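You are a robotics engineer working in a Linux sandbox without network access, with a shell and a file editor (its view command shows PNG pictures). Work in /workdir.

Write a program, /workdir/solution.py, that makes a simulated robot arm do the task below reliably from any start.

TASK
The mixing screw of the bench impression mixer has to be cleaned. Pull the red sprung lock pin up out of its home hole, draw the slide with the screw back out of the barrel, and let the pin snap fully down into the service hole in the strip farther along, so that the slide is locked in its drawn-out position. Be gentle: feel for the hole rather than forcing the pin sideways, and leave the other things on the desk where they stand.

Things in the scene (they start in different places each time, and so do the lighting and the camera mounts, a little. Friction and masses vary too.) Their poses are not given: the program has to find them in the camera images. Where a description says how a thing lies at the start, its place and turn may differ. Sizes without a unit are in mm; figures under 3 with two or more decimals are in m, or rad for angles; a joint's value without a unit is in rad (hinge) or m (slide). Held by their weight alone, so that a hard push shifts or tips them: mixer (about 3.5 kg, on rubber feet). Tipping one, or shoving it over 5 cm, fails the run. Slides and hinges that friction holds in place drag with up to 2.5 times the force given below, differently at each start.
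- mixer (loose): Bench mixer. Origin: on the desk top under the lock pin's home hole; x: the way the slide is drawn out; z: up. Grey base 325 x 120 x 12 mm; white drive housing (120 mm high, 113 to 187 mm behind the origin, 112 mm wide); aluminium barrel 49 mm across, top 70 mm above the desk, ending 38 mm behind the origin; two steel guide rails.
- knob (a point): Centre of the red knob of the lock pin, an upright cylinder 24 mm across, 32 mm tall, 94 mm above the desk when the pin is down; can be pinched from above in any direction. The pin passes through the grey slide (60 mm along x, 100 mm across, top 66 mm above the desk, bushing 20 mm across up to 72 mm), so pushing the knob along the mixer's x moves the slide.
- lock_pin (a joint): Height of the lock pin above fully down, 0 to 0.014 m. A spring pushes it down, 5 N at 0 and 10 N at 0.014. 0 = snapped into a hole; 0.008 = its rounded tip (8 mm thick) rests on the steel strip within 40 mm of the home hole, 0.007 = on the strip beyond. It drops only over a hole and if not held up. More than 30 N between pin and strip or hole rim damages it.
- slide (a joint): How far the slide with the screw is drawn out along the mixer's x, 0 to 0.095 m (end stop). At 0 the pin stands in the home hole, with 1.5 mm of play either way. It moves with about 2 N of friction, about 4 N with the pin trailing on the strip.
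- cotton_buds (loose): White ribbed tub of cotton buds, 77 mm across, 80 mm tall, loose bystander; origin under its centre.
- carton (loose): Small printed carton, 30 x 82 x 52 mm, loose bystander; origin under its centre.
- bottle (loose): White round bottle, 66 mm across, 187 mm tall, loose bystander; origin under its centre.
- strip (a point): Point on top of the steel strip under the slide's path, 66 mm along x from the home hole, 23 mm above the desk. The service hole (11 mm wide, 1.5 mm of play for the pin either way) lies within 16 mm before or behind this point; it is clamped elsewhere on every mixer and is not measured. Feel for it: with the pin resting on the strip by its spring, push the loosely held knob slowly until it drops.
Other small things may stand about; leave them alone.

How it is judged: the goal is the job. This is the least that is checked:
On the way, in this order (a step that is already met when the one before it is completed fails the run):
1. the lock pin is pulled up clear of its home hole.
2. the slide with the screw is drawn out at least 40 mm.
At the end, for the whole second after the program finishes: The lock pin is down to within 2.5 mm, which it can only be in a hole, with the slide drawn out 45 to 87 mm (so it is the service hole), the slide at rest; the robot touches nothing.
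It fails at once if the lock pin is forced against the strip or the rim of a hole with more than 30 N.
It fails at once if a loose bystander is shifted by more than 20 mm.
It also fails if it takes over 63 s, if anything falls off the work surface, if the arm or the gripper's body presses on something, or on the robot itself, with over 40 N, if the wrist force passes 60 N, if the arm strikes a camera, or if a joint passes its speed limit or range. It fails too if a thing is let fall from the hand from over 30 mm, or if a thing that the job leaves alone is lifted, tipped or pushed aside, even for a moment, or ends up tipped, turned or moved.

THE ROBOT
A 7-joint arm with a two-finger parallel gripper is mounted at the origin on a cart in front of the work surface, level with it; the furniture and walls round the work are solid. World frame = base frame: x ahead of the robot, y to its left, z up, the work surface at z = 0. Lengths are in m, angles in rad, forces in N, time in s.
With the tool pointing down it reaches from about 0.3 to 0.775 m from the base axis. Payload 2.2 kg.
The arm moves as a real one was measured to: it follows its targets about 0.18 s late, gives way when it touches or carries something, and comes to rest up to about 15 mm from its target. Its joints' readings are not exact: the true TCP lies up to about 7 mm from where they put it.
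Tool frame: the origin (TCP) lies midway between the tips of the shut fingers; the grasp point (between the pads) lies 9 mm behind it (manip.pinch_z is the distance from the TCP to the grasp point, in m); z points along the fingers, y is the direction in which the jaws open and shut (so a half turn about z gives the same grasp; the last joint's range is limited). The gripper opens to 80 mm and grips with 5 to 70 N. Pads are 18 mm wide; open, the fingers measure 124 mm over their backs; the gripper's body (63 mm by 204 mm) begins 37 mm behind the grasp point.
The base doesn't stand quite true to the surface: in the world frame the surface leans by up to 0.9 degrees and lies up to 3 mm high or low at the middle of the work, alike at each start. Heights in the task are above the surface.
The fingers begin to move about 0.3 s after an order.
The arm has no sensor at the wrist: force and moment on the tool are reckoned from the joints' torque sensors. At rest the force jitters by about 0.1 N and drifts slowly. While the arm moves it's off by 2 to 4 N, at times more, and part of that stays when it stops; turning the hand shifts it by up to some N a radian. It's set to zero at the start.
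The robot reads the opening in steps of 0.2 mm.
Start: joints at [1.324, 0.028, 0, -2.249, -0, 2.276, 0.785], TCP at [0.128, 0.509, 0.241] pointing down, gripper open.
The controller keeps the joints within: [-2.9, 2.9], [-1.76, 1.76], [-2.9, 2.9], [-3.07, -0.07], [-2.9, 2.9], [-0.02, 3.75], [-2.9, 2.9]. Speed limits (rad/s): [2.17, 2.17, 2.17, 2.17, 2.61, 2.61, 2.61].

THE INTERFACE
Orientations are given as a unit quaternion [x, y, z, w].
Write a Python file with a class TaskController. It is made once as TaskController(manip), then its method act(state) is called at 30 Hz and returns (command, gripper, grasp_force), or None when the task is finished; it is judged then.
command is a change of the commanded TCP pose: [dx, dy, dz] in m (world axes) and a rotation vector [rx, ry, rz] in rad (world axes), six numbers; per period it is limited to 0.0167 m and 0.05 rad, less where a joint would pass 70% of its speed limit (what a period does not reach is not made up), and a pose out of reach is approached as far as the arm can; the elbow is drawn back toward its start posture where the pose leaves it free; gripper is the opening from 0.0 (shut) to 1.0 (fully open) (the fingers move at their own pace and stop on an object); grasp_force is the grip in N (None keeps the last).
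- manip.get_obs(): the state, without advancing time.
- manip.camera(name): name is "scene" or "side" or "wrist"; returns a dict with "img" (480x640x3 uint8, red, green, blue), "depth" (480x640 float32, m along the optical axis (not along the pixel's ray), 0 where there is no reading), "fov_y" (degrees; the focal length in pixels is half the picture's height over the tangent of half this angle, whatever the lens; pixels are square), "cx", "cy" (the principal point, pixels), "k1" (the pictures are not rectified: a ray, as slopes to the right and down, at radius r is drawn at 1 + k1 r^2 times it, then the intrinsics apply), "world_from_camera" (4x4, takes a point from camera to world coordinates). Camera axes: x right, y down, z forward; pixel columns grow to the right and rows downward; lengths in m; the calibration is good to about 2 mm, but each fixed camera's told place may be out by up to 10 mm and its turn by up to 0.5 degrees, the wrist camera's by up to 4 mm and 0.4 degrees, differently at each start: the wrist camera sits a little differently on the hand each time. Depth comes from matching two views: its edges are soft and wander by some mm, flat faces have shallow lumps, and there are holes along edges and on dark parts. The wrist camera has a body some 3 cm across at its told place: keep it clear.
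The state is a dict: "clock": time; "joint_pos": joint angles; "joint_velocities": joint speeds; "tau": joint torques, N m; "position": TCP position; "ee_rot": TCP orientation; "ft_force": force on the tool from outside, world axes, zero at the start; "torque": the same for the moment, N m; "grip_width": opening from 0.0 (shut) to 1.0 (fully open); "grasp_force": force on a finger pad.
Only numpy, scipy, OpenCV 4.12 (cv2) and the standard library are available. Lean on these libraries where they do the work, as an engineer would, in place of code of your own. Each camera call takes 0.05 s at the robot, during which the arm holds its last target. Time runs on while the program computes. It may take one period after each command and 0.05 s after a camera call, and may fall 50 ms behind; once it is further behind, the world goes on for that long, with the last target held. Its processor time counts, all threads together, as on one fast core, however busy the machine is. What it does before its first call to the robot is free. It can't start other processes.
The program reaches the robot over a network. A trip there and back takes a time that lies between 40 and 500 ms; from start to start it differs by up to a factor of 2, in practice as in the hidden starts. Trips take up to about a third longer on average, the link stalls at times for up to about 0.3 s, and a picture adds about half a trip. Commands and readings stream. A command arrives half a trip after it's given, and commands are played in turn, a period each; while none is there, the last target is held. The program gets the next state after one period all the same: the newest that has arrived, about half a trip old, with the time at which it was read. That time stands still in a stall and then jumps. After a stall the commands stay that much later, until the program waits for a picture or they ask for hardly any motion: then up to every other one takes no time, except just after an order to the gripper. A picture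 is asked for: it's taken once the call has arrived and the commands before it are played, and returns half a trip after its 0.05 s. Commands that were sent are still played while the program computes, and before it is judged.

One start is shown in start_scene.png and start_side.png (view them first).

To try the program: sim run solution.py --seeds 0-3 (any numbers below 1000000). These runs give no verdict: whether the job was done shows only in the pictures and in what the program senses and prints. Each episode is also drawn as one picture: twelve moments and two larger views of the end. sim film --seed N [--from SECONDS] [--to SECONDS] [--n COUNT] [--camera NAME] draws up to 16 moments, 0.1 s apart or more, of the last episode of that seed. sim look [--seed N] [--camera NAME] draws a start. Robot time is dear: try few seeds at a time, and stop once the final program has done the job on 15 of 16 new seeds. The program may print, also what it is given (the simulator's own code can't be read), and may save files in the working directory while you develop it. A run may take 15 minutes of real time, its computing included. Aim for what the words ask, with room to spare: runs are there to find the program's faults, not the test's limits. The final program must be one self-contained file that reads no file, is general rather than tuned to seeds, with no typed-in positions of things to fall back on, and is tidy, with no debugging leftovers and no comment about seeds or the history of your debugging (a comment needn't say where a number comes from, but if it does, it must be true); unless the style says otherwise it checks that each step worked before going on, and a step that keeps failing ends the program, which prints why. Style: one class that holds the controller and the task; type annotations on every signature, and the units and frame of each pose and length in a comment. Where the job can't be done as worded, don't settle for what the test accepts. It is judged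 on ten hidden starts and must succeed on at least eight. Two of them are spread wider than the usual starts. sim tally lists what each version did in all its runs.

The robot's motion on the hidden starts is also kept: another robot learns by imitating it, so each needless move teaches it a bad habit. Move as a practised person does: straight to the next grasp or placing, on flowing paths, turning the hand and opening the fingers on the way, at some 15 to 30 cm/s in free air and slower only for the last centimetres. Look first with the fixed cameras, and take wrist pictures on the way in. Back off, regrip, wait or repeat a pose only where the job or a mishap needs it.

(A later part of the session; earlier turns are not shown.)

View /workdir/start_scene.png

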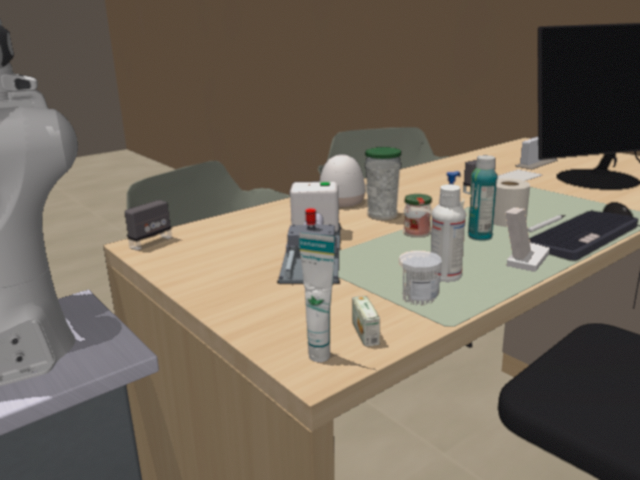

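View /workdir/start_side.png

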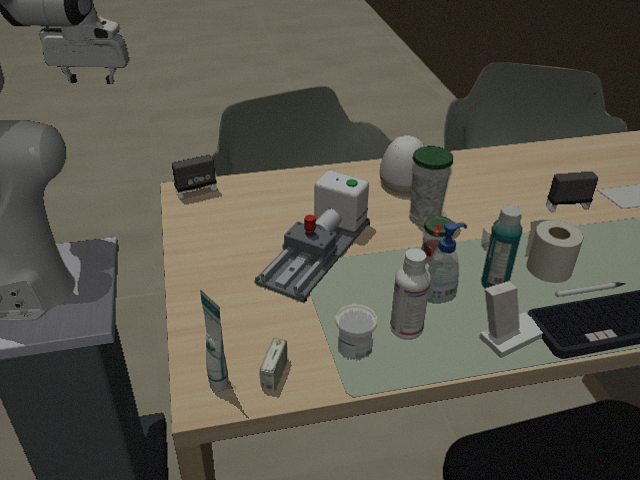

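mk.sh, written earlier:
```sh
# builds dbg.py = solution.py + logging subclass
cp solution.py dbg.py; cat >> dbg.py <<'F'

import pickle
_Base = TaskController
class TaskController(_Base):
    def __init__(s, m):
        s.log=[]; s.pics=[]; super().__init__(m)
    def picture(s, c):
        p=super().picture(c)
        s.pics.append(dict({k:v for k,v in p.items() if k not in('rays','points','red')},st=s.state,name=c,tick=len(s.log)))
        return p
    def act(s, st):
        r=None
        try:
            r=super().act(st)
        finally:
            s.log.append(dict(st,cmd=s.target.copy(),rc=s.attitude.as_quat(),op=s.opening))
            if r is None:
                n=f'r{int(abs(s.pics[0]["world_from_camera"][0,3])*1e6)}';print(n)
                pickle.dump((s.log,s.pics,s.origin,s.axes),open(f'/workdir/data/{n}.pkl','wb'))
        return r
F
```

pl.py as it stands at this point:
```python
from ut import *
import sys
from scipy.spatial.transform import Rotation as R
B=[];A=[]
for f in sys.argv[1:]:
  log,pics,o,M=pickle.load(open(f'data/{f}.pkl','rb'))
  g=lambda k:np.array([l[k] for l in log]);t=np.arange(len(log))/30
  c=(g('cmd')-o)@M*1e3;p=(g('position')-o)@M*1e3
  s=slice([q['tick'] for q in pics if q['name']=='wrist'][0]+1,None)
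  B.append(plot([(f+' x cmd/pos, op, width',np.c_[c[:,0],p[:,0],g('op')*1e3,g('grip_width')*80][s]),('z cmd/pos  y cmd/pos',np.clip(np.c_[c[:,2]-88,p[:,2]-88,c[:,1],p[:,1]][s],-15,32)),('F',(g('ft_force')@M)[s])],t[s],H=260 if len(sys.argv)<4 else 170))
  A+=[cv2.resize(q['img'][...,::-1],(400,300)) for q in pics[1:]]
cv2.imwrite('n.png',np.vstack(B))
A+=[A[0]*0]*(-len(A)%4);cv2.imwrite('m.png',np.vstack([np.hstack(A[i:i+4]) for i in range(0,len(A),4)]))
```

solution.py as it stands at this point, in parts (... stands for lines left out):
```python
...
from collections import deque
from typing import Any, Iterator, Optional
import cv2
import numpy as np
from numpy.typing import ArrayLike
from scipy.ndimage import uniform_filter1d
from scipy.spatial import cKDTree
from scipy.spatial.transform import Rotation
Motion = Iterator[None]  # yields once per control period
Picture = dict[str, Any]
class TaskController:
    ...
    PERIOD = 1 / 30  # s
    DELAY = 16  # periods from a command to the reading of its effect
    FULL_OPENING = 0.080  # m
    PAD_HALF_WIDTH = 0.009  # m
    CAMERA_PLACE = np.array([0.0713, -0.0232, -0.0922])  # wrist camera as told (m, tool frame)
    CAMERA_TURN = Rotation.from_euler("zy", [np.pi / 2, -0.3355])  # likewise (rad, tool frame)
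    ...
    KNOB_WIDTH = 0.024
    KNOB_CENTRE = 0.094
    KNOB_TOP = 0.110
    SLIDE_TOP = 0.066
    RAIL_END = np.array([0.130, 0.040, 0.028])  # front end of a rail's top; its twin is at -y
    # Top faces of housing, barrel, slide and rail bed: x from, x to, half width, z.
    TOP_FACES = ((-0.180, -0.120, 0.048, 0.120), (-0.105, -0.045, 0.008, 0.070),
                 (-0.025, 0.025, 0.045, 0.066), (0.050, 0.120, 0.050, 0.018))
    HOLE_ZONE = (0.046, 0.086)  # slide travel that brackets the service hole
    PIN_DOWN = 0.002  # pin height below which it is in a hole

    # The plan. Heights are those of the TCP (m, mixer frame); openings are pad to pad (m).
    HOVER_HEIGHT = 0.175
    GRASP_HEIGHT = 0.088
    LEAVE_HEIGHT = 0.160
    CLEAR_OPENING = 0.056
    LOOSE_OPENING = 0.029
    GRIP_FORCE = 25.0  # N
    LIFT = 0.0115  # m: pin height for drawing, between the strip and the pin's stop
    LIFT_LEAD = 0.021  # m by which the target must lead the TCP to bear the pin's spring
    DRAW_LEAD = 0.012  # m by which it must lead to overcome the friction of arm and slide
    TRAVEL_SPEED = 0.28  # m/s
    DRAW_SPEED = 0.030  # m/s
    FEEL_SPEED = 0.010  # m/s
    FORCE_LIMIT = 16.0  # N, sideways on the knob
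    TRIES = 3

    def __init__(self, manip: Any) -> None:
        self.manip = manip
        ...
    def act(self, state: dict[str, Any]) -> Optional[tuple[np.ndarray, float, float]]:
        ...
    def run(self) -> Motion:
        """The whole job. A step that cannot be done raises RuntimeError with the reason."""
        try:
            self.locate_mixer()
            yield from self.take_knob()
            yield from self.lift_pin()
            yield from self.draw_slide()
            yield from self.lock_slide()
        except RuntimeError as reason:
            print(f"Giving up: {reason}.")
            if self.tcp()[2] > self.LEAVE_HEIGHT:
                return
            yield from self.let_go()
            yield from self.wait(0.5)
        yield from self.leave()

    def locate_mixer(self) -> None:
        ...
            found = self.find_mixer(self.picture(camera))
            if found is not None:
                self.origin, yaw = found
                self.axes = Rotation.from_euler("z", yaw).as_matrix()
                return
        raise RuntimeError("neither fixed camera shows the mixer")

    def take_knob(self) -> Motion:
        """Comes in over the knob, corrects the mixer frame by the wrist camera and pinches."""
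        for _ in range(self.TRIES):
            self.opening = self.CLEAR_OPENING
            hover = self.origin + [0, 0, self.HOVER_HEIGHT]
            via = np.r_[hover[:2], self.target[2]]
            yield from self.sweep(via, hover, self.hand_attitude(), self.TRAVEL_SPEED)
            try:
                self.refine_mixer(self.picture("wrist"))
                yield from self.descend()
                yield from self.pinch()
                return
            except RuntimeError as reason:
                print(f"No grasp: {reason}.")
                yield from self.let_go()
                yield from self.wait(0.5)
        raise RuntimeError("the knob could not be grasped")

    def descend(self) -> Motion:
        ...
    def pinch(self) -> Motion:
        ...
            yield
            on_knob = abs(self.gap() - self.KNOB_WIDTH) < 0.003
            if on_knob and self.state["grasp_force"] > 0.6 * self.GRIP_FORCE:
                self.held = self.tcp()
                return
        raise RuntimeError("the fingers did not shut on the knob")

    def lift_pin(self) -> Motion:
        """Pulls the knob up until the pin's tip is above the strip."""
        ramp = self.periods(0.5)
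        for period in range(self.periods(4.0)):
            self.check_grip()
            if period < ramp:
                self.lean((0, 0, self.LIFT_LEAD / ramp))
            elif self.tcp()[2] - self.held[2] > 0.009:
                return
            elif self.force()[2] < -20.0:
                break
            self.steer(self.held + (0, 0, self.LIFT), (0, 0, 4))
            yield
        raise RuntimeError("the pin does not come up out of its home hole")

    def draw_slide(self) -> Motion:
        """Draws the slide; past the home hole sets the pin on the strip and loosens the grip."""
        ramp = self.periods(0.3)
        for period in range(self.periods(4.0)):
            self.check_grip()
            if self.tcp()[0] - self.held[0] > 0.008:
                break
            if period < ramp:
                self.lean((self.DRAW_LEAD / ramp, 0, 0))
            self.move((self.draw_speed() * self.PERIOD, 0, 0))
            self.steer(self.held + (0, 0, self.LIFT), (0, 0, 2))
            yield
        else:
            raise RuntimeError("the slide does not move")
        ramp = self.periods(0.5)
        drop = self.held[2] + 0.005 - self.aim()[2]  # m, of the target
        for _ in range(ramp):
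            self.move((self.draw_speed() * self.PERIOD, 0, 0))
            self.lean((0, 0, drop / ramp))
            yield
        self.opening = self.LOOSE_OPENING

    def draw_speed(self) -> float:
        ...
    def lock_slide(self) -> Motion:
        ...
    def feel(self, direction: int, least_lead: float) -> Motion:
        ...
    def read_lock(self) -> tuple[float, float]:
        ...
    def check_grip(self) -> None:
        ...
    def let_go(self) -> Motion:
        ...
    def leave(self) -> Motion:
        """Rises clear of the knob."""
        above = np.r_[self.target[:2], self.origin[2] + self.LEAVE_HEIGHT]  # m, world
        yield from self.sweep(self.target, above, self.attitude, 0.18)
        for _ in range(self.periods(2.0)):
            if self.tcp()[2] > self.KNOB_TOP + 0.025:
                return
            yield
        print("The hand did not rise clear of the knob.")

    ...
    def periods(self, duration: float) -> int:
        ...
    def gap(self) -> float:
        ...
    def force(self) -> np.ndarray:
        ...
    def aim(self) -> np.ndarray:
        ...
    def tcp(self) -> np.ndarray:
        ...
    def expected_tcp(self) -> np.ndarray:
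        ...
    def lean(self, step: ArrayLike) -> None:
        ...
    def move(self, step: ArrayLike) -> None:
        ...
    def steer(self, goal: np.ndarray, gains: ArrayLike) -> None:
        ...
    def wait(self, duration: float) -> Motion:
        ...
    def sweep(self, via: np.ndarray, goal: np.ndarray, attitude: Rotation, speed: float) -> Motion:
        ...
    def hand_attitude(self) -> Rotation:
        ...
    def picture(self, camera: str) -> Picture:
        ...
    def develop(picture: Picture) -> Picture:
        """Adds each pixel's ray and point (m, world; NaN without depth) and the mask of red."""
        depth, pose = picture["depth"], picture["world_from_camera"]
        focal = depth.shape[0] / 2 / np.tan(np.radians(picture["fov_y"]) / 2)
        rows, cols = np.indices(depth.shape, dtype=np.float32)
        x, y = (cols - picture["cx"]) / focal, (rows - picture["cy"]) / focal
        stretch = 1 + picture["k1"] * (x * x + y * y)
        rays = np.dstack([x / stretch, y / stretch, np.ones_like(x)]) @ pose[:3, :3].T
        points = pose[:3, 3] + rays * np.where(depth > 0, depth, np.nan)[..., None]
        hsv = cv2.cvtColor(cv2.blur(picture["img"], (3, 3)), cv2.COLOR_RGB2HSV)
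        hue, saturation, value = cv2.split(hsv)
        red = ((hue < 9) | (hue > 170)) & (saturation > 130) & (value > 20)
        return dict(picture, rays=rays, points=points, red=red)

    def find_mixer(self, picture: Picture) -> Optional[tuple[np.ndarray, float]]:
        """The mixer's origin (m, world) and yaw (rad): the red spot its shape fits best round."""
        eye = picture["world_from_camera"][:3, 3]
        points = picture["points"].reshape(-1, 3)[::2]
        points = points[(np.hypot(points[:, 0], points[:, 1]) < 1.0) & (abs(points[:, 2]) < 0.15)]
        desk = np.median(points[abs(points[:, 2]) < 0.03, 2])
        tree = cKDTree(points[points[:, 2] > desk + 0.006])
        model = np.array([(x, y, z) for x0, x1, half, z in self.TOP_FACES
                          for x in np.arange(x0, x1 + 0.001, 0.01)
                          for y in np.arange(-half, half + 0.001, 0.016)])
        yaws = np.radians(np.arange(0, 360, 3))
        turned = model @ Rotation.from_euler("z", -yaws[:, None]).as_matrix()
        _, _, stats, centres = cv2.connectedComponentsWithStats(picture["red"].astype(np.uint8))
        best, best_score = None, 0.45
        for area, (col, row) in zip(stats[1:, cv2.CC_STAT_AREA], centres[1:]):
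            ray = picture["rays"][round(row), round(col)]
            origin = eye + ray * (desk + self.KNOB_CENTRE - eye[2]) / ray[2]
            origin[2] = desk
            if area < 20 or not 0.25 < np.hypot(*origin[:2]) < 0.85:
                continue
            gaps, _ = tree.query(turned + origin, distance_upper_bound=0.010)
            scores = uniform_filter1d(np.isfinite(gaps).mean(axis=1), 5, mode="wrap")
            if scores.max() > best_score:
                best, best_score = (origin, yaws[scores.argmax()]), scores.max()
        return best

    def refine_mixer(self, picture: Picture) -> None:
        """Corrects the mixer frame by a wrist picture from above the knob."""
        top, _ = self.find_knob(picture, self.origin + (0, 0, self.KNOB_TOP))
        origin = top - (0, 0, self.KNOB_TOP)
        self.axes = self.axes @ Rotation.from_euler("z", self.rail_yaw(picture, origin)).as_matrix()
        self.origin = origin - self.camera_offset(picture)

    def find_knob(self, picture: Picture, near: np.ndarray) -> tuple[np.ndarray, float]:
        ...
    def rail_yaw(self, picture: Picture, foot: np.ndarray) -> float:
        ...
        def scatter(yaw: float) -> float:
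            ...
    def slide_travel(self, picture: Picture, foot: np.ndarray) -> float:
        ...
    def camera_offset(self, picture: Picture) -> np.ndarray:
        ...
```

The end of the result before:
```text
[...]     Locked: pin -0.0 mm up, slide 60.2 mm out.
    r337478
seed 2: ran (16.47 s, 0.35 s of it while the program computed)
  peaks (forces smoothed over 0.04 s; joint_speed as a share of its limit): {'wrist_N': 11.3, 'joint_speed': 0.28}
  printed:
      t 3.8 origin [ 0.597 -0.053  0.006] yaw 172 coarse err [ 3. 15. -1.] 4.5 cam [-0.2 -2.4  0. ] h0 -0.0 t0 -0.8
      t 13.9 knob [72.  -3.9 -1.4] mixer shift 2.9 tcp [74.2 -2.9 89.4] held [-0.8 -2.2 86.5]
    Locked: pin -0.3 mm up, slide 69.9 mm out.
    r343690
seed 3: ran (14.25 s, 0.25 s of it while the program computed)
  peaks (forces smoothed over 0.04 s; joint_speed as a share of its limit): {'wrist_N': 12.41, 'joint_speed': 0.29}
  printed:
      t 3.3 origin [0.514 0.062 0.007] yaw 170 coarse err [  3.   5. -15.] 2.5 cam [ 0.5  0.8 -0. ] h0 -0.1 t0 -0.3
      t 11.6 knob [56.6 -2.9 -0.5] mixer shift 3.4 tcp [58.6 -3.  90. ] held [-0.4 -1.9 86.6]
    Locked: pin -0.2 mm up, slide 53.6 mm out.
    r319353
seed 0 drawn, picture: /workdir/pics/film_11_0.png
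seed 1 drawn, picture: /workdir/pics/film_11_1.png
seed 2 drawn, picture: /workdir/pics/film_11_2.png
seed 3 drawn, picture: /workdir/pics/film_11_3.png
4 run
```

```bash
cd /workdir; python3 pl.py r319935 r337478; cp n.png n1.png;  python3 pl.py r343690 r319353
```

View /workdir/n1.png

View /workdir/n.png

View /workdir/pics/film_11_0.png

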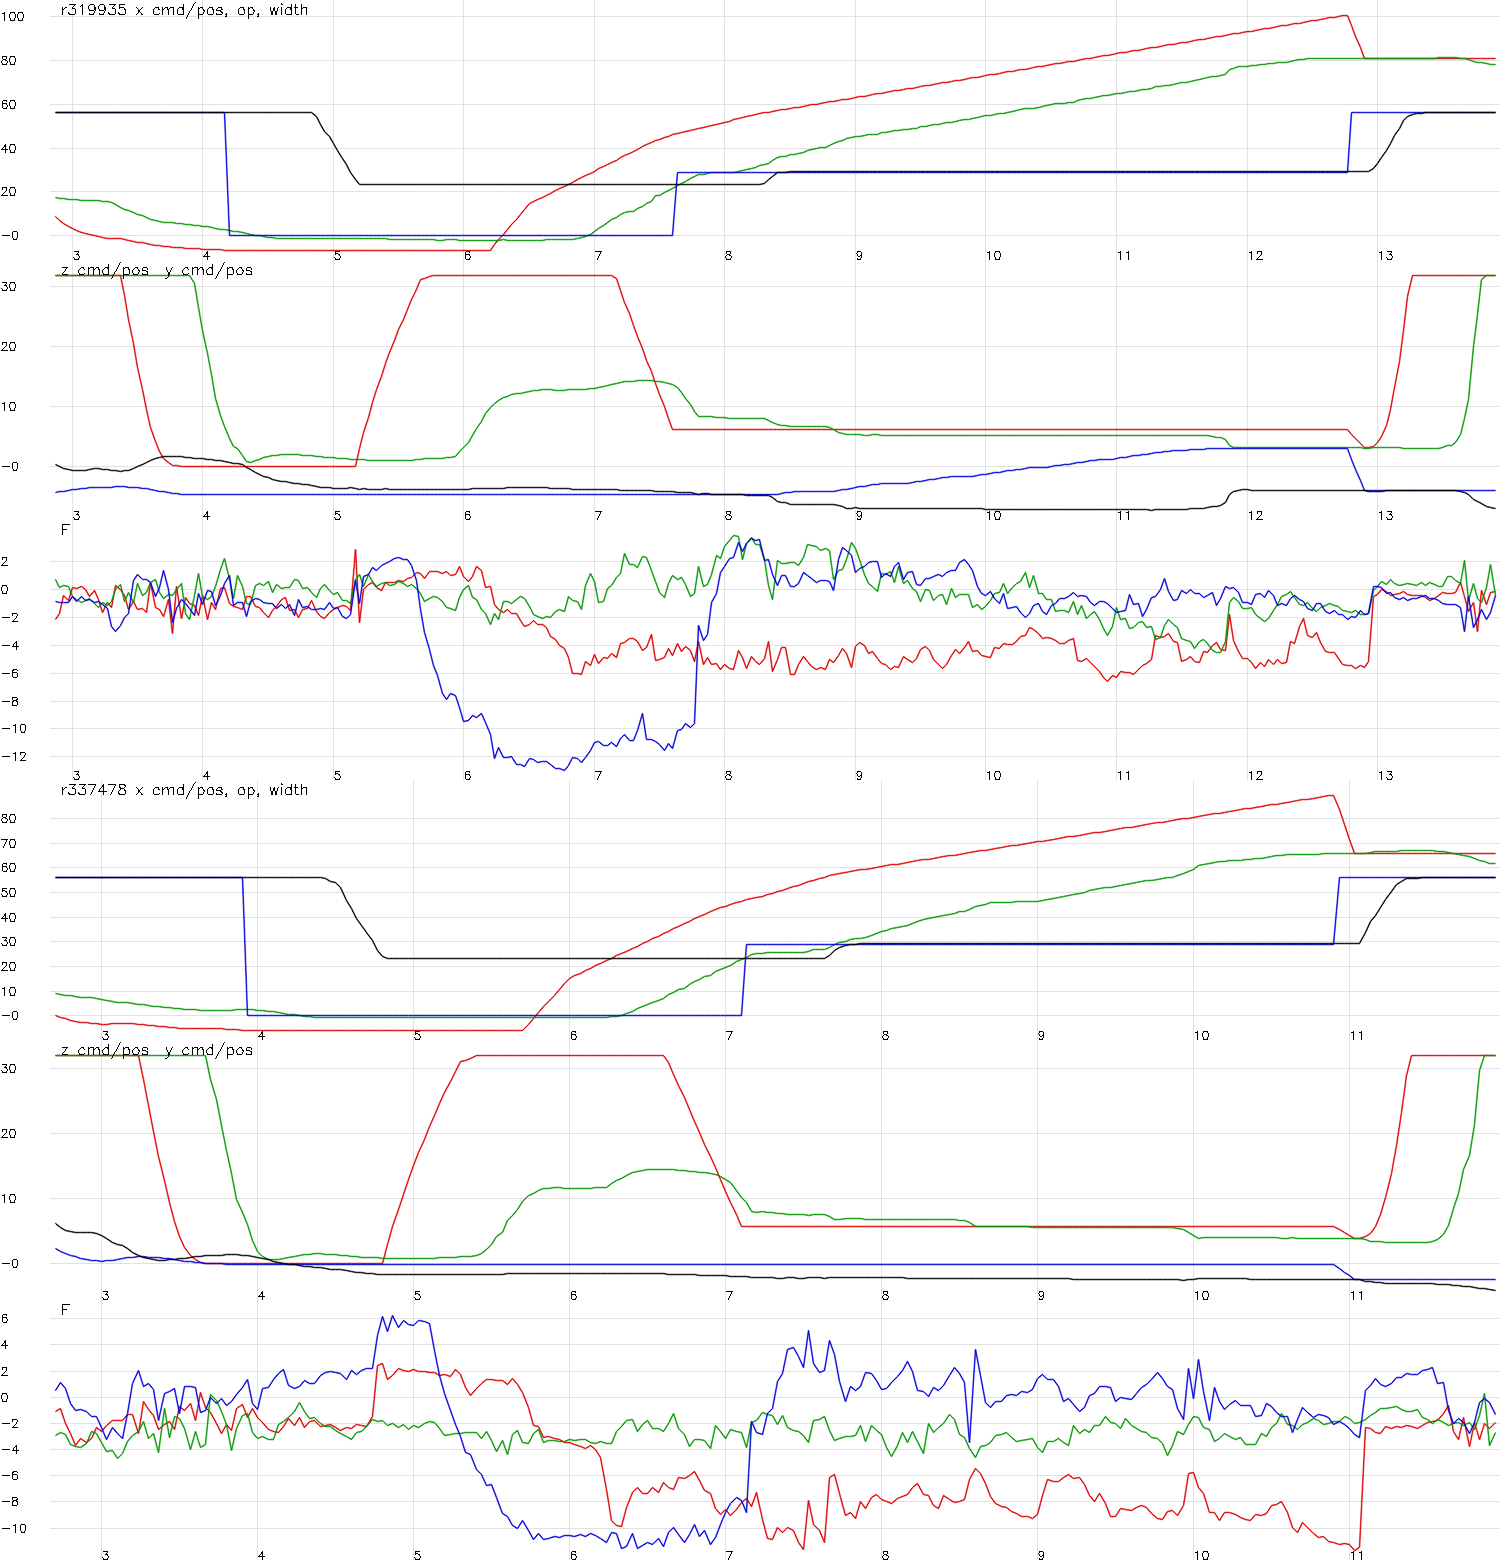

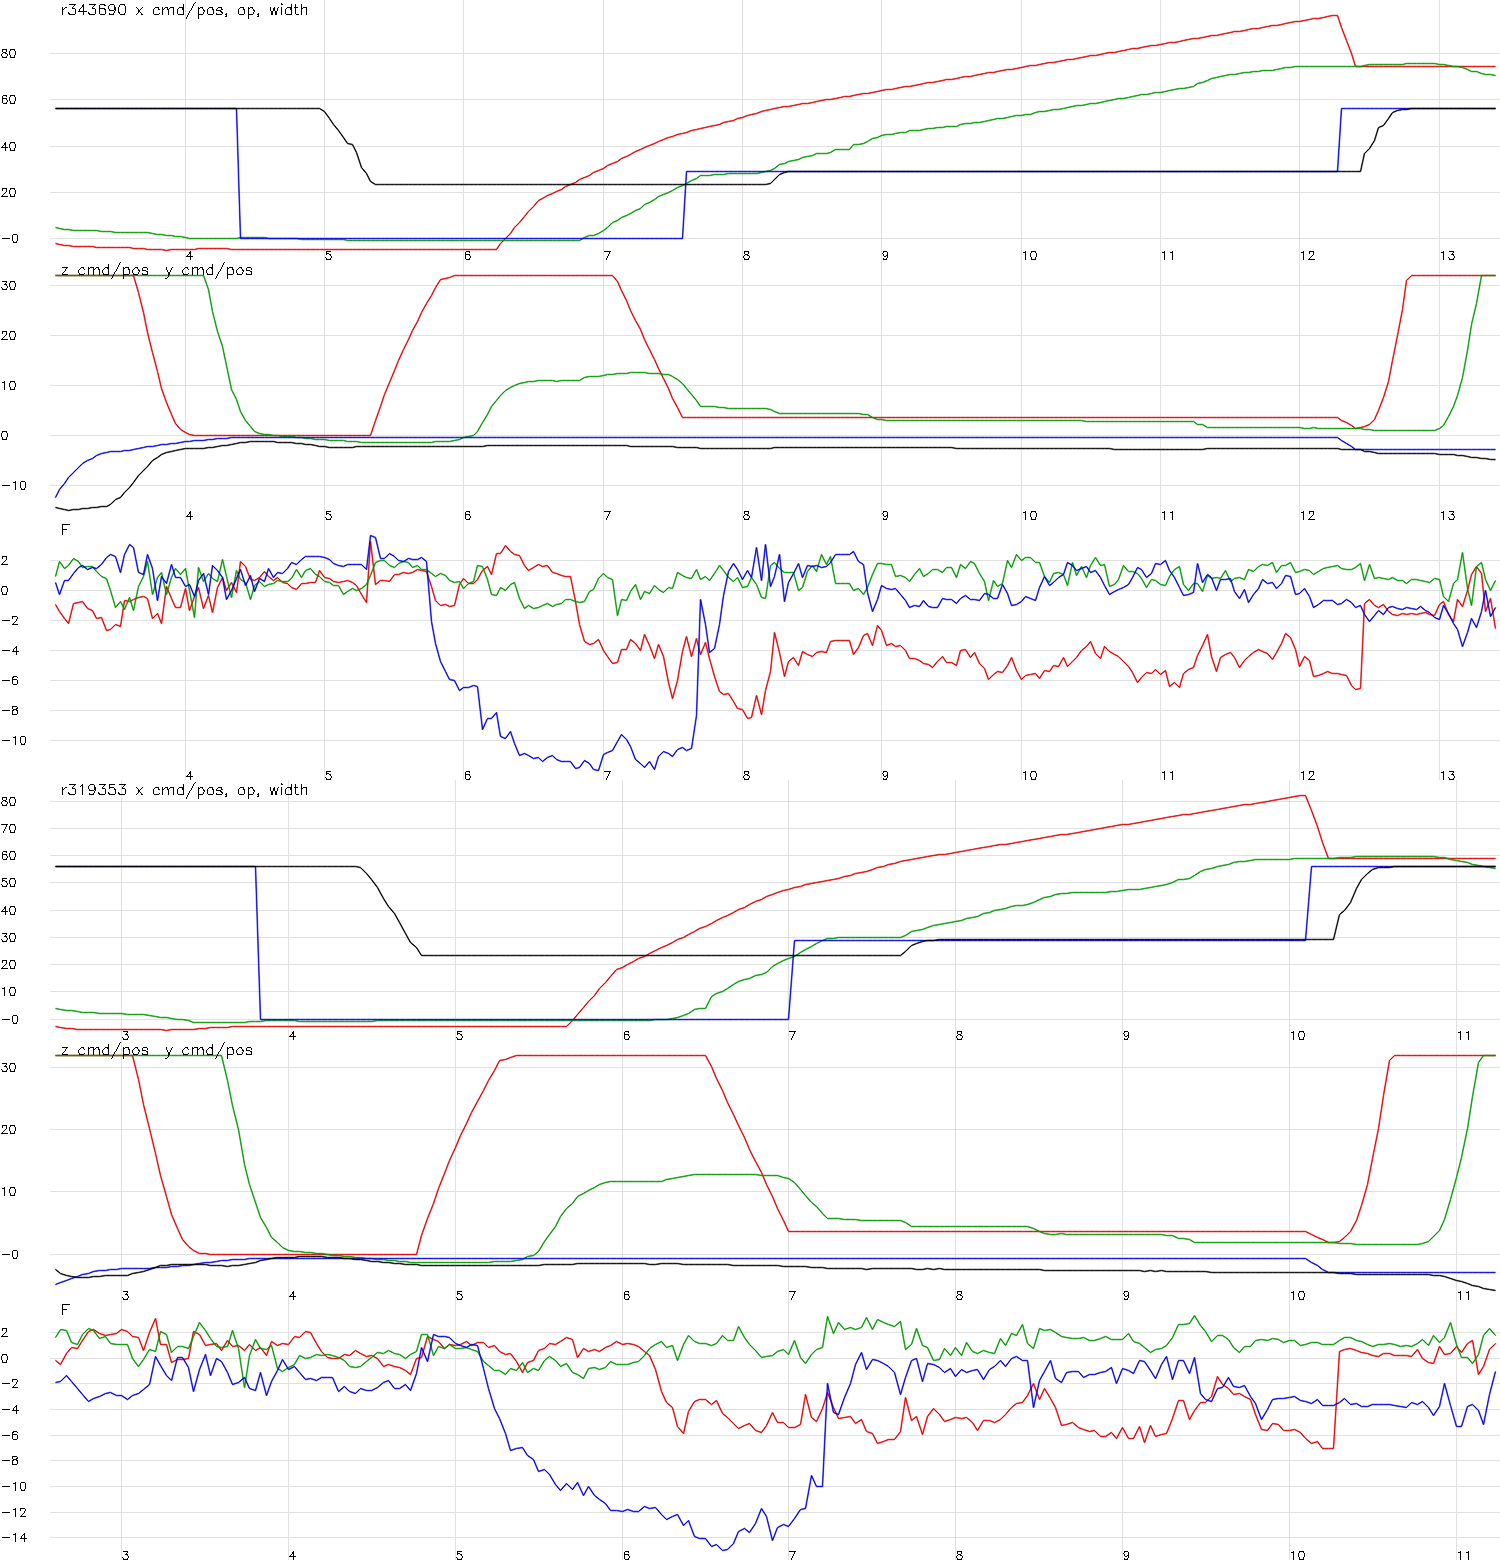

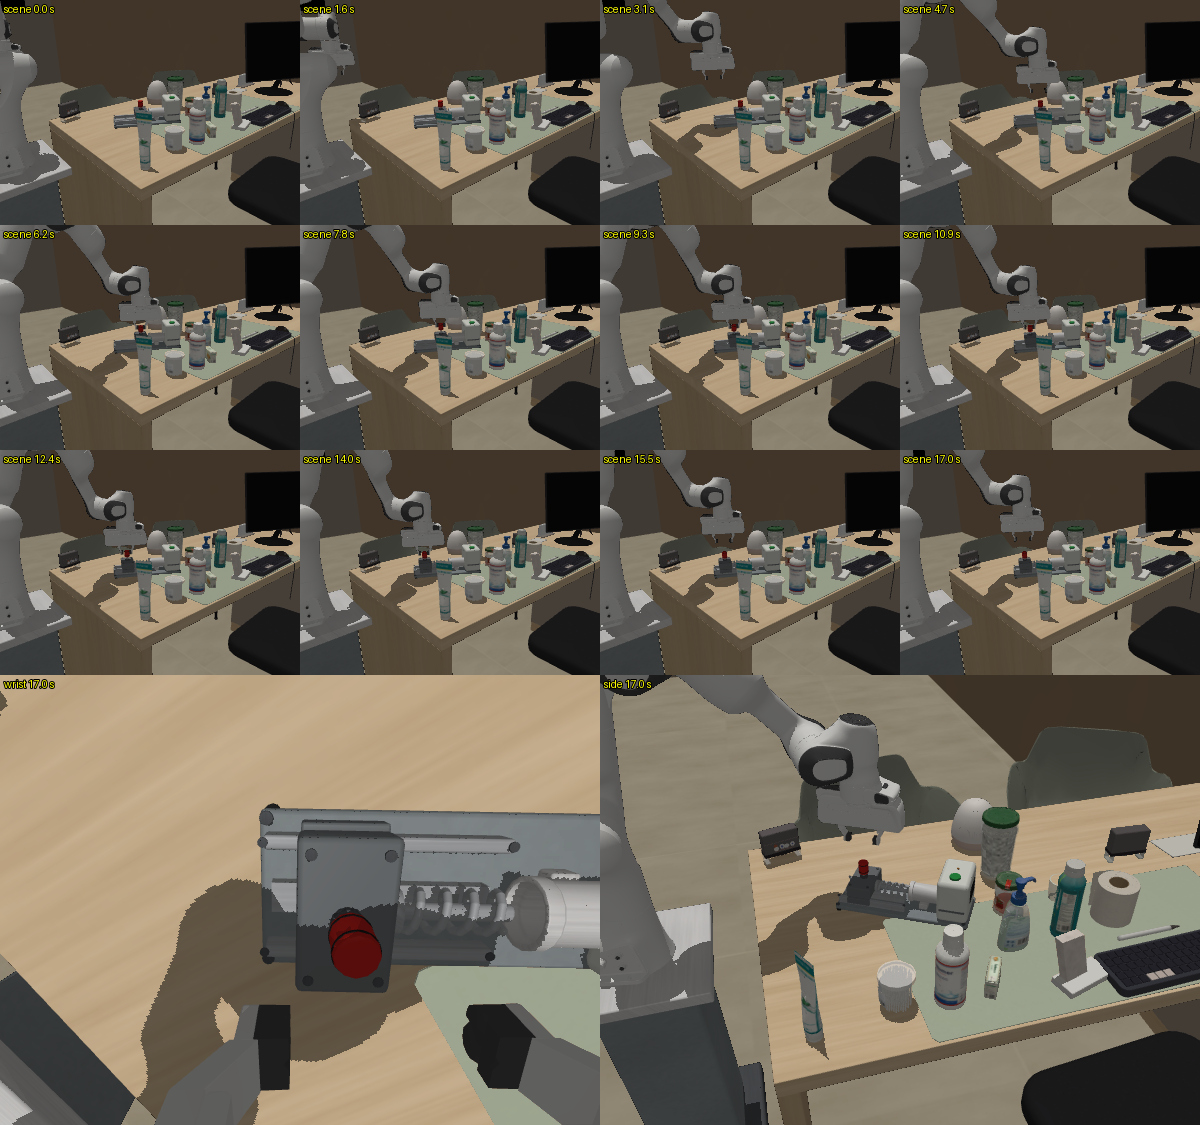

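```bash
cd /workdir; cat > a4.py <<'E'
from solution import *
from scipy.optimize import least_squares
import pickle,sys
class M_:
    def get_obs(s): return pics[0]['st']
for f in sys.argv[1:]:
  log,pics,o,M=pickle.load(open(f'data/{f}.pkl','rb'))
  c=TaskController(M_());c.origin=o;c.axes=M
  for i,q in enumerate([q for q in pics if q['name']=='wrist']):
    c.state=q['st'];p=c.develop(q)
    top,h=c.find_knob(p,o+[0,0,.11] if i==0 else c.state['position']+[0,0,.02])
    if i==0: t0=top
    K=(p['points'][p['red']]-top)@M;K=K[(K[:,2]<-.004)&(K[:,2]>-.028)&(np.hypot(K[:,0],K[:,1])<.018)]
    K=K[K[:,1]<0]
    r=least_squares(lambda a:np.hypot(K[:,0]-a[0],K[:,1]-a[1])-.012,[0,0],loss='cauchy',f_scale=.0005).x
    x,y,z=((p['points'].reshape(-1,3)-top+[0,0,.11])@M).T
    k=(abs(z-.066)<.002)&(abs(x)<.02)&(abs(y)<.06);
    print(f,((top-t0)@M*1e3).round(1),'wall',(r*1e3).round(1),'slide edges',(np.percentile(y[k],[.3,99.7])*1e3).round(1))
E
python3 a4.py r319935 r337478 r343690 r319353
```

```text
r319935 [0. 0. 0.] wall [-0.8  1.8] slide edges [-47.9  47.5]
r319935 [78.5 -3.9 -1.1] wall [-0.6  2.3] slide edges [-48.   45.4]
r337478 [0. 0. 0.] wall [-0.3  1.6] slide edges [-47.8  48.3]
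r337478 [63.1 -4.  -0.7] wall [-0.6  2.3] slide edges [-47.6  46.7]
r343690 [0. 0. 0.] wall [-0.4  1.7] slide edges [-47.6  48.4]
r343690 [72.  -3.9 -1.4] wall [-0.8  2.1] slide edges [-47.5  45.5]
r319353 [0. 0. 0.] wall [-1.2  1.9] slide edges [-47.4  48.6]
r319353 [56.6 -2.9 -0.5] wall [-0.7  2.2] slide edges [-47.9  46.6]
```

```bash
cd /workdir; python3 - <<'E'
s=open('solution.py').read()
def rep(a,b):
    global s
    assert s.count(a)==1,a
    s=s.replace(a,b)
rep("""            yield from self.take_knob()
            yield from self.lift_pin()
            yield from self.draw_slide()
            yield from self.lock_slide()
""","""            yield from self.unlock_slide()
            yield from self.lock_slide()
""")
a=s.index("    def take_knob");b=s.index("    def lift_pin")
s=s[:a]+'''    def unlock_slide(self) -> Motion:
        """Takes the knob and gets the pin from its home hole onto the strip, retrying a mishap."""
        for _ in range(self.TRIES):
            try:
                yield from self.approach()
                yield from self.descend()
                yield from self.pinch()
                yield from self.lift_pin()
                yield from self.draw_slide()
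                return
            except RuntimeError as reason:
                print(f"Attempt failed: {reason}.")
                yield from self.let_go()
                yield from self.wait(0.5)
        raise RuntimeError("the slide could not be unlocked")

    def approach(self) -> Motion:
        """Comes in over the knob and corrects the mixer frame by the wrist camera."""
        self.opening = self.CLEAR_OPENING
        hover = self.origin + (0, 0, self.HOVER_HEIGHT)  # m, world
        via = np.r_[hover[:2], max(self.target[2], hover[2])]  # m, world
        yield from self.sweep(via, hover, self.hand_attitude(), self.TRAVEL_SPEED)
        self.refine_mixer(self.picture("wrist"))

    def descend(self) -> Motion:
        """Lowers the open fingers round the knob, centring them on the way."""
        below = np.r_[self.target[:2], self.origin[2] + self.GRASP_HEIGHT]  # m, world
        for _ in self.sweep(self.target, below, self.hand_attitude(), self.DESCENT_SPEED):
            self.steer(np.zeros(3), (4, 4, 0))
            yield
        for _ in range(self.periods(3.0)):
            if np.all(abs(self.tcp()[:2]) < (0.006, 0.003)):
                return
            self.steer(np.zeros(3), (4, 4, 0))
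            yield
        raise RuntimeError("the hand does not settle round the knob")

    def pinch(self) -> Motion:
        """Shuts the fingers and checks that they hold the knob, at the right height."""
        self.opening = 0.0
        for _ in range(self.periods(2.5)):
            yield
            if (abs(self.gap() - self.KNOB_WIDTH) < 0.003
                    and abs(self.tcp()[2] - self.GRASP_HEIGHT) < 0.010
                    and self.state["grasp_force"] > 0.6 * self.GRIP_FORCE):
                self.held = self.tcp()
                return
        raise RuntimeError("the fingers did not shut on the knob")

'''+s[b:]
rep("""        drop = self.held[2] + 0.005 - self.aim()[2]  # m, of the target
        for _ in range(ramp):
            self.move((self.draw_speed() * self.PERIOD, 0, 0))
            self.lean((0, 0, drop / ramp))
            yield
        self.opening = self.LOOSE_OPENING
""","""        drop = self.held[2] + self.PIN_ON_STRIP - self.aim()[2]  # m, of the target
        for period in range(ramp):
            if period >= ramp // 2:  # the fingers answer late, just as the pin touches down
                self.opening = self.LOOSE_OPENING
            self.move((self.draw_speed() * self.PERIOD, 0, 0))
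            self.lean((0, 0, drop / ramp))
            yield
""")
rep("(0.046, 0.086)","(0.048, 0.086)")
rep("    PIN_DOWN = 0.002  # pin height below which it is in a hole\n","    PIN_ON_STRIP = 0.007  # pin height on the strip round the service hole\n    PIN_DOWN = 0.002  # pin height below which it is fully down\n")
rep("    DRAW_SPEED =","    DESCENT_SPEED = 0.15  # m/s\n    DRAW_SPEED =")
rep("self.attitude, 0.18)","self.attitude, self.TRAVEL_SPEED)")
rep("""        top, _ = self.find_knob(picture, self.origin + (0, 0, self.KNOB_TOP))
""","""        top, height = self.find_knob(picture, self.origin + (0, 0, self.KNOB_TOP))
        if height > self.PIN_ON_STRIP / 2:
            raise RuntimeError("the pin is not in its home hole")
""")
open('solution.py','w').write(s)
s=open('mk.sh').read()
s=s.replace("            if r is None:\n","            if r is None:\n                s.picture('side')\n")
open('mk.sh','w').write(s)
E
sed -i 's/for q in pics\[1:\]\]/for q in pics[1:-1]]/' pl.py
cat > ba.py <<'E'
from solution import *
import pickle,sys
class M_:
    def get_obs(s): return pics[0]['st']
T=[]
for f in sys.argv[1:]:
  log,pics,o,M=pickle.load(open(f'data/{f}.pkl','rb'))
  c=TaskController(M_());a,b=c.develop(pics[0]),c.develop(pics[-1])
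  L=(a['points']-o)@M
  hs=((abs(L[...,0]+.15)<.05)&(abs(L[...,1])<.07)&(L[...,2]>.02)&(L[...,2]<.13)).astype(np.uint8)
  g=lambda p:cv2.GaussianBlur(cv2.cvtColor(p['img'],cv2.COLOR_RGB2GRAY),(0,0),1).astype(np.float32)
  hp=lambda p:(lambda l:l-cv2.GaussianBlur(l,(0,0),2.5))(np.log(g(p)+10))
  _,W=cv2.findTransformECC(hp(a),hp(b),np.eye(2,3,dtype=np.float32),cv2.MOTION_TRANSLATION,(3,50,1e-5),cv2.dilate(hs,np.ones((5,5))),1)
  P=L[(L[...,2]>.128)&(L[...,2]<.25)&(np.hypot(a['points'][...,0],a['points'][...,1])>.3)]
  d=np.hypot(np.maximum(np.maximum(-.102-P[:,0],P[:,0]-.19),0),np.maximum(np.maximum(-.09-P[:,1],P[:,1]-.032),0))
  gk=lambda k:np.array([l[k] for l in log]);F=gk('ft_force')@M;F-=np.median(F[70:100],0)
  wr=[q for q in pics if q['name']=='wrist'][0];w=c.develop(wr);hsv=cv2.cvtColor(wr['img'],cv2.COLOR_RGB2HSV)
  print(f,'housing shift mm %.1f'%(np.linalg.norm(W[:,2])*2.2),'tall clearance %.0f'%(np.sort(d)[30]*1e3),'Fx %.1f Fz %.1f'%(-F[100:,0].min(),-F[100:,2].min()),'hsv',np.median(hsv[w['red']],0))
  T.append(np.dstack([g(a),g(b),g(b)*.5+g(a)*.5])[110:420,130:560].clip(0,170)*1.5)
T+=[T[0]*0]*(-len(T)%4);cv2.imwrite('m.png',np.vstack([np.hstack(T[i:i+4]) for i in range(0,len(T),4)]))
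E
sh mk.sh; sim run dbg.py --seeds 4-9 | tee out.txt | grep -v drawn; python3 ba.py $(grep -o 'r[0-9]\{6\}' out.txt)
```

View /workdir/m.png

```text
seed 4: ran (15.4 s, 0.21 s of it while the program computed)
  peaks (forces smoothed over 0.04 s; joint_speed as a share of its limit): {'wrist_N': 11.18, 'joint_speed': 0.25}
  printed:
      t 3.2 origin [0.497 0.038 0.002] yaw 156 coarse err [-11.   6.  -1.] 3.0 cam [ 0.6  1.2 -0. ] h0 -0.3 t0 -0.7
      t 12.8 knob [73.5 -2.5 -0.7] mixer shift 4.9 tcp [75.7 -4.  93.5] held [ 0.5 -1.4 89.7]
    Locked: pin -0.6 mm up, slide 69.2 mm out.
    r326306
seed 5: ran (13.42 s, 0.22 s of it while the program computed)
  peaks (forces smoothed over 0.04 s; joint_speed as a share of its limit): {'wrist_N': 11.3, 'joint_speed': 0.26}
  printed:
      t 3.5 origin [0.563 0.026 0.005] yaw 153 coarse err [-10.  10.  -0.] 3.0 cam [ 2.4  2.5 -0. ] h0 -0.4 t0 0.1
      t 10.9 knob [56.4 -2.6 -1.3] mixer shift 3.9 tcp [58.4 -5.  92.6] held [ 0.6 -3.2 88.3]
    Locked: pin -0.8 mm up, slide 52.5 mm out.
    r346309
seed 6: ran (18.17 s, 0.16 s of it while the program computed)
  peaks (forces smoothed over 0.04 s; joint_speed as a share of its limit): {'wrist_N': 11.93, 'joint_speed': 0.27}
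  printed:
      t 3.7 origin [0.619 0.024 0.011] yaw 156 coarse err [ 5. 17. -8.] 3.0 cam [1.4 0.5 0. ] h0 -0.4 t0 -1.2
      t 15.5 knob [85.5 -3.6 -1.6] mixer shift 5.1 tcp [87.6 -3.3 88.6] held [-0.6 -1.8 84.8]
    Locked: pin -0.7 mm up, slide 81.6 mm out.
    r320968
seed 7: ran (14.09 s, 0.23 s of it while the program computed)
  peaks (forces smoothed over 0.04 s; joint_speed as a share of its limit): {'wrist_N': 10.97, 'joint_speed': 0.24}
  printed:
      t 3.0 origin [0.553 0.201 0.009] yaw -180 coarse err [-12.  16.  -6.] 9.5 cam [-1.  1. -0.] h0 -0.0 t0 -2.3
      t 11.2 knob [63.  -3.2 -1.1] mixer shift 3.9 tcp [65.  -6.4 93.1] held [ 0.3 -4.2 88.8]
    Locked: pin -0.3 mm up, slide 61.4 mm out.
    r320777
seed 8: ran (16.32 s, 0.15 s of it while the program computed)
  peaks (forces smoothed over 0.04 s; joint_speed as a share of its limit): {'wrist_N': 12.45, 'joint_speed': 0.37}
  printed:
      t 3.3 origin [0.515 0.097 0.008] yaw -160 coarse err [-4. -6. -6.] 5.5 cam [-1.5 -0.4 -0. ] h0 -0.2 t0 -2.3
      t 13.6 knob [80.9 -4.  -1.9] mixer shift 4.6 tcp [82.9 -0.2 91.1] held [-0.6  0.3 88.1]
    Locked: pin -0.3 mm up, slide 78.5 mm out.
    r347196
seed 9: ran (15.64 s, 0.12 s of it while the program computed)
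  peaks (forces smoothed over 0.04 s; joint_speed as a share of its limit): {'wrist_N': 11.04, 'joint_speed': 0.31}
  printed:
      t 3.2 origin [0.573 0.071 0.008] yaw -171 coarse err [-14.  12. -12.] 3.0 cam [ 1.4  0.5 -0. ] h0 -0.0 t0 -1.9
      t 13.0 knob [74.9 -3.1 -1.4] mixer shift 3.2 tcp [77.2 -3.1 92.2] held [-2.1 -3.1 88.9]
    Locked: pin -0.2 mm up, slide 73.6 mm out.
    r337932
6 run
r326306 housing shift mm 0.0 tall clearance 204 Fx 7.4 Fz 14.1 hsv [  1. 180.  94.]
r346309 housing shift mm 0.0 tall clearance 139 Fx 8.4 Fz 12.6 hsv [  1. 199.  98.]
r320968 housing shift mm 0.1 tall clearance 99 Fx 8.8 Fz 11.3 hsv [  1. 211.  90.]
r320777 housing shift mm 0.0 tall clearance 194 Fx 5.9 Fz 11.0 hsv [  1. 207.  75.]
r347196 housing shift mm 0.0 tall clearance 219 Fx 9.8 Fz 12.9 hsv [  1. 209.  90.]
r337932 housing shift mm 0.0 tall clearance 153 Fx 6.3 Fz 12.7 hsv [  2. 153.  81.]
[ WARN:0@1.596] global loadsave.cpp:1063 imwrite_ Unsupported depth image for selected encoder is fallbacked to CV_8U.
```

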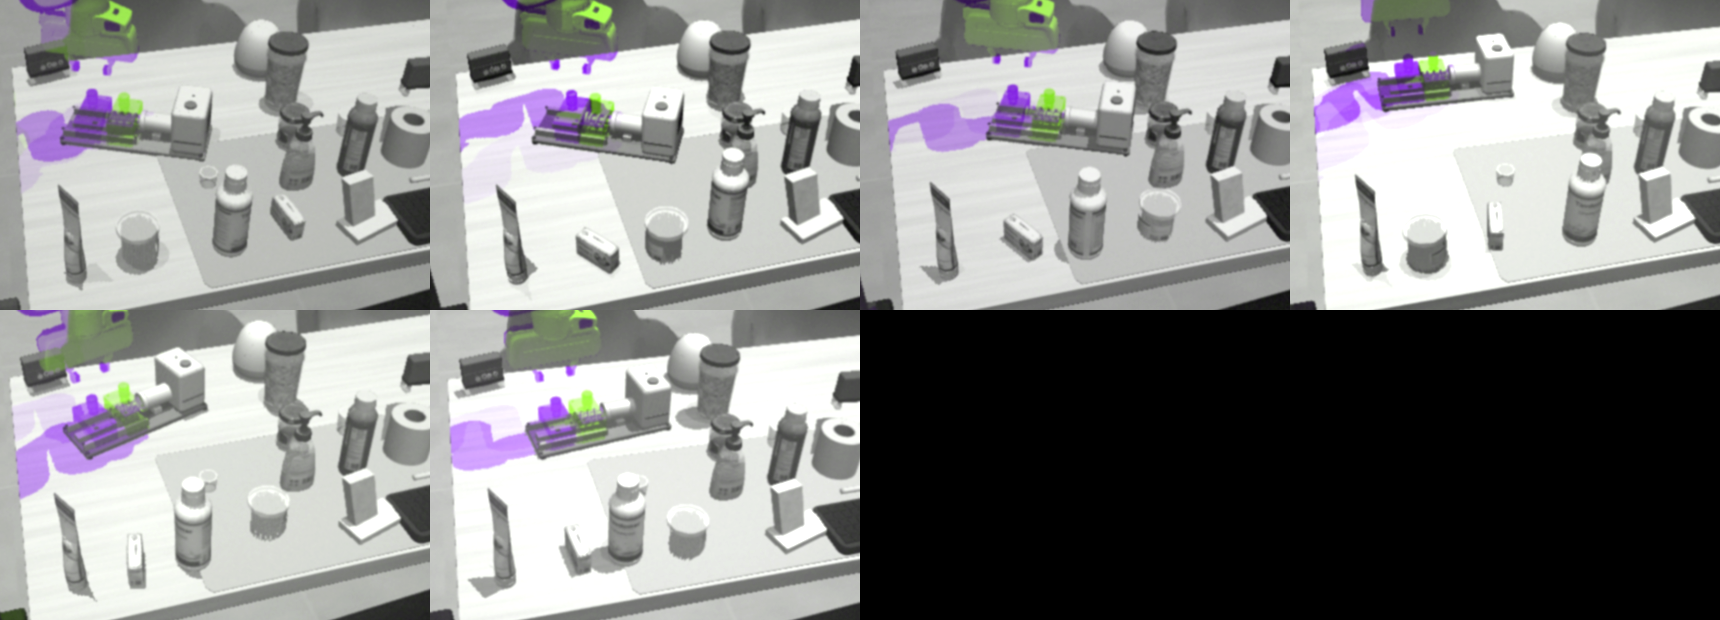

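```bash
cd /workdir; cat > a5.py <<'E'
import solution,pickle,glob,numpy as np,cv2
src=open('solution.py').read().replace("            if scores.max() > best_score:","            print('   (%d,%.2f)'%(area,scores.max()),end='')\n            if scores.max() > best_score:")
ns={};exec(src,ns);TC=ns['TaskController']
class M_:
    def get_obs(s): return dict(position=np.zeros(3),ee_rot=[0,0,0,1])
c=TC(M_());T=[]
for f in sorted(glob.glob('data/r*')):
  log,pics,o,M=pickle.load(open(f,'rb'))
  p=c.develop(pics[0]);r=c.find_mixer(p);print()
  for q in pics[:3]:
    p=c.develop(q);hsv=cv2.cvtColor(cv2.blur(q['img'],(3,3)),cv2.COLOR_RGB2HSV).astype(int);hsv[...,0]=(hsv[...,0]+90)%180-90
    P=p['points'];
    if q['name']=='side':
        d=(abs(P[...,2])<.01)&(np.linalg.norm(P-o,axis=2)<.25)&(hsv[...,0]<30)&(hsv[...,1]>40)
        m=p['red']&(np.linalg.norm(P-o-[0,0,.094],axis=2)<.06)
        print(f[5:12],'desk h1,s99',np.percentile(hsv[d][:,0],1),np.percentile(hsv[d][:,1],99),'knob',np.median(hsv[m],0),end=' | ')
    else:
        top,h=c.find_knob(p,o+[0,0,.11]+M[:,0]*(0 if q is pics[1] else .065))
        m=(np.linalg.norm(P-top,axis=2)<.009);print(np.percentile(hsv[m],5,axis=0),end=' | ')
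  print()
for f in glob.glob('data/g*'):
    r=c.find_mixer(c.develop(pickle.load(open(f,'rb'))['scene']));print(f,r)
E
python3 a5.py
```

```text
   (141,0.96)   (42,0.34)   (38,0.25)
r319353 desk h1,s99 17.0 71.0 knob [  1.  203.5  56. ] | [  0. 194.  91.] | [  1. 190. 111.] | 
   (144,0.88)   (41,0.35)   (41,0.32)
r319935 desk h1,s99 18.0 68.0 knob [  1. 199.  68.] | [  0. 199.  74.] | [  0. 199.  82.] | 
   (115,0.89)   (23,0.36)
r320777 desk h1,s99 18.0 68.0 knob [  2. 171.  65.] | [  0. 204.  75.] | [  0. 196. 101.] | 
   (135,0.91)   (39,0.37)   (42,0.44)
r320968 desk h1,s99 18.0 64.0 knob [  0. 210.  64.] | [  0. 206.  90.] | [  0. 204. 102.] | 
   (102,0.89)   (33,0.34)
r326306 desk h1,s99 19.0 68.0 knob [  4. 146.  71.] | [  0. 179.  94.] | [  1. 183. 110.] | 
   (148,0.92)   (46,0.36)   (43,0.21)
r337478 desk h1,s99 17.0 80.0 knob [  1. 199.  79.] | [  1. 158. 102.] | [  1. 186. 129.] | 
   (46,0.84)   (28,0.94)   (31,0.34)
r337932 desk h1,s99 17.0 70.0 knob [  5. 136.  71.] | [  1. 151.  80.] | [  1. 162.  93.] | 
   (40,0.45)   (154,0.95)   (40,0.39)
r343690 desk h1,s99 18.0 68.0 knob [  1. 196.  66.] | [  1.   197.25 120.  ] | [  1. 198.  73.] | 
   (148,0.91)   (48,0.58)   (46,0.38)
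r346309 desk h1,s99 22.0 66.0 knob [  0. 206.  55.] | [  0. 189.  97.] | [  1. 191. 126.] | 
   (112,0.94)   (33,0.33)
r347196 desk h1,s99 19.0 75.0 knob [  4. 148.  85.] | [  0. 206.  90.] | [  1. 199. 115.] | 
   (140,0.76)   (53,0.18)data/g337478.pkl (array([5.68550375e-01, 8.97952969e-02, 1.90424569e-04]), np.float64(3.0892327760299634))
   (128,0.65)   (30,0.41)data/g343690.pkl (array([ 0.60527947, -0.02199844, -0.00079046]), np.float64(2.827433388230814))
   (95,0.73)data/g319935.pkl (array([0.60830146, 0.03985595, 0.00710075]), np.float64(2.4609142453120048))
```

```bash
cd /workdir; python3 - <<'E'
s=open('solution.py').read()
def rep(a,b):
    global s
    assert s.count(a)==1,a
    s=s.replace(a,b)
rep("((hue < 9) | (hue > 170)) & (saturation > 130)","((hue < 12) | (hue > 168)) & (saturation > 90)")
rep("""            gaps, _ = tree.query(turned + origin, distance_upper_bound=0.010)
            scores = uniform_filter1d(np.isfinite(gaps).mean(axis=1), 5, mode="wrap")
""","""            faces = turned + origin
            fits = occupied(faces)
            fits[fits] = ~occupied(faces[fits] + (0, 0, 0.025))  # a top face has air above it
            scores = uniform_filter1d(fits.mean(axis=1), 5, mode="wrap")
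""")
rep("""        _, _, stats, centres =""","""
        def occupied(places: np.ndarray) -> np.ndarray:
            return np.isfinite(tree.query(places, distance_upper_bound=0.010)[0])

        _, _, stats, centres =""")
open('solution.py','w').write(s)
E
python3 a5.py | grep -v desk
```

```text
   (171,0.90)   (55,0.19)   (149,0.18)
   (174,0.81)   (52,0.25)   (170,0.23)
   (141,0.84)   (48,0.18)
   (168,0.85)   (54,0.23)   (178,0.32)
   (158,0.83)   (52,0.17)   (47,0.15)   (56,0.18)
   (175,0.86)   (55,0.19)   (197,0.14)
   (140,0.86)   (50,0.25)   (36,0.18)   (49,0.16)
   (52,0.34)   (183,0.90)   (155,0.23)
   (170,0.85)   (56,0.46)   (181,0.35)
   (155,0.89)   (52,0.21)   (38,0.17)   (60,0.17)
   (173,0.69)   (32,0.15)   (317,0.13)data/g337478.pkl (array([5.68550375e-01, 8.97952969e-02, 1.90424569e-04]), np.float64(3.0892327760299634))
   (28,0.14)   (180,0.62)   (203,0.31)data/g343690.pkl (array([ 0.60358822, -0.02063474, -0.00079046]), np.float64(2.722713633111154))
   (156,0.70)data/g319935.pkl (array([0.60830146, 0.03985595, 0.00710075]), np.float64(2.4609142453120048))
```

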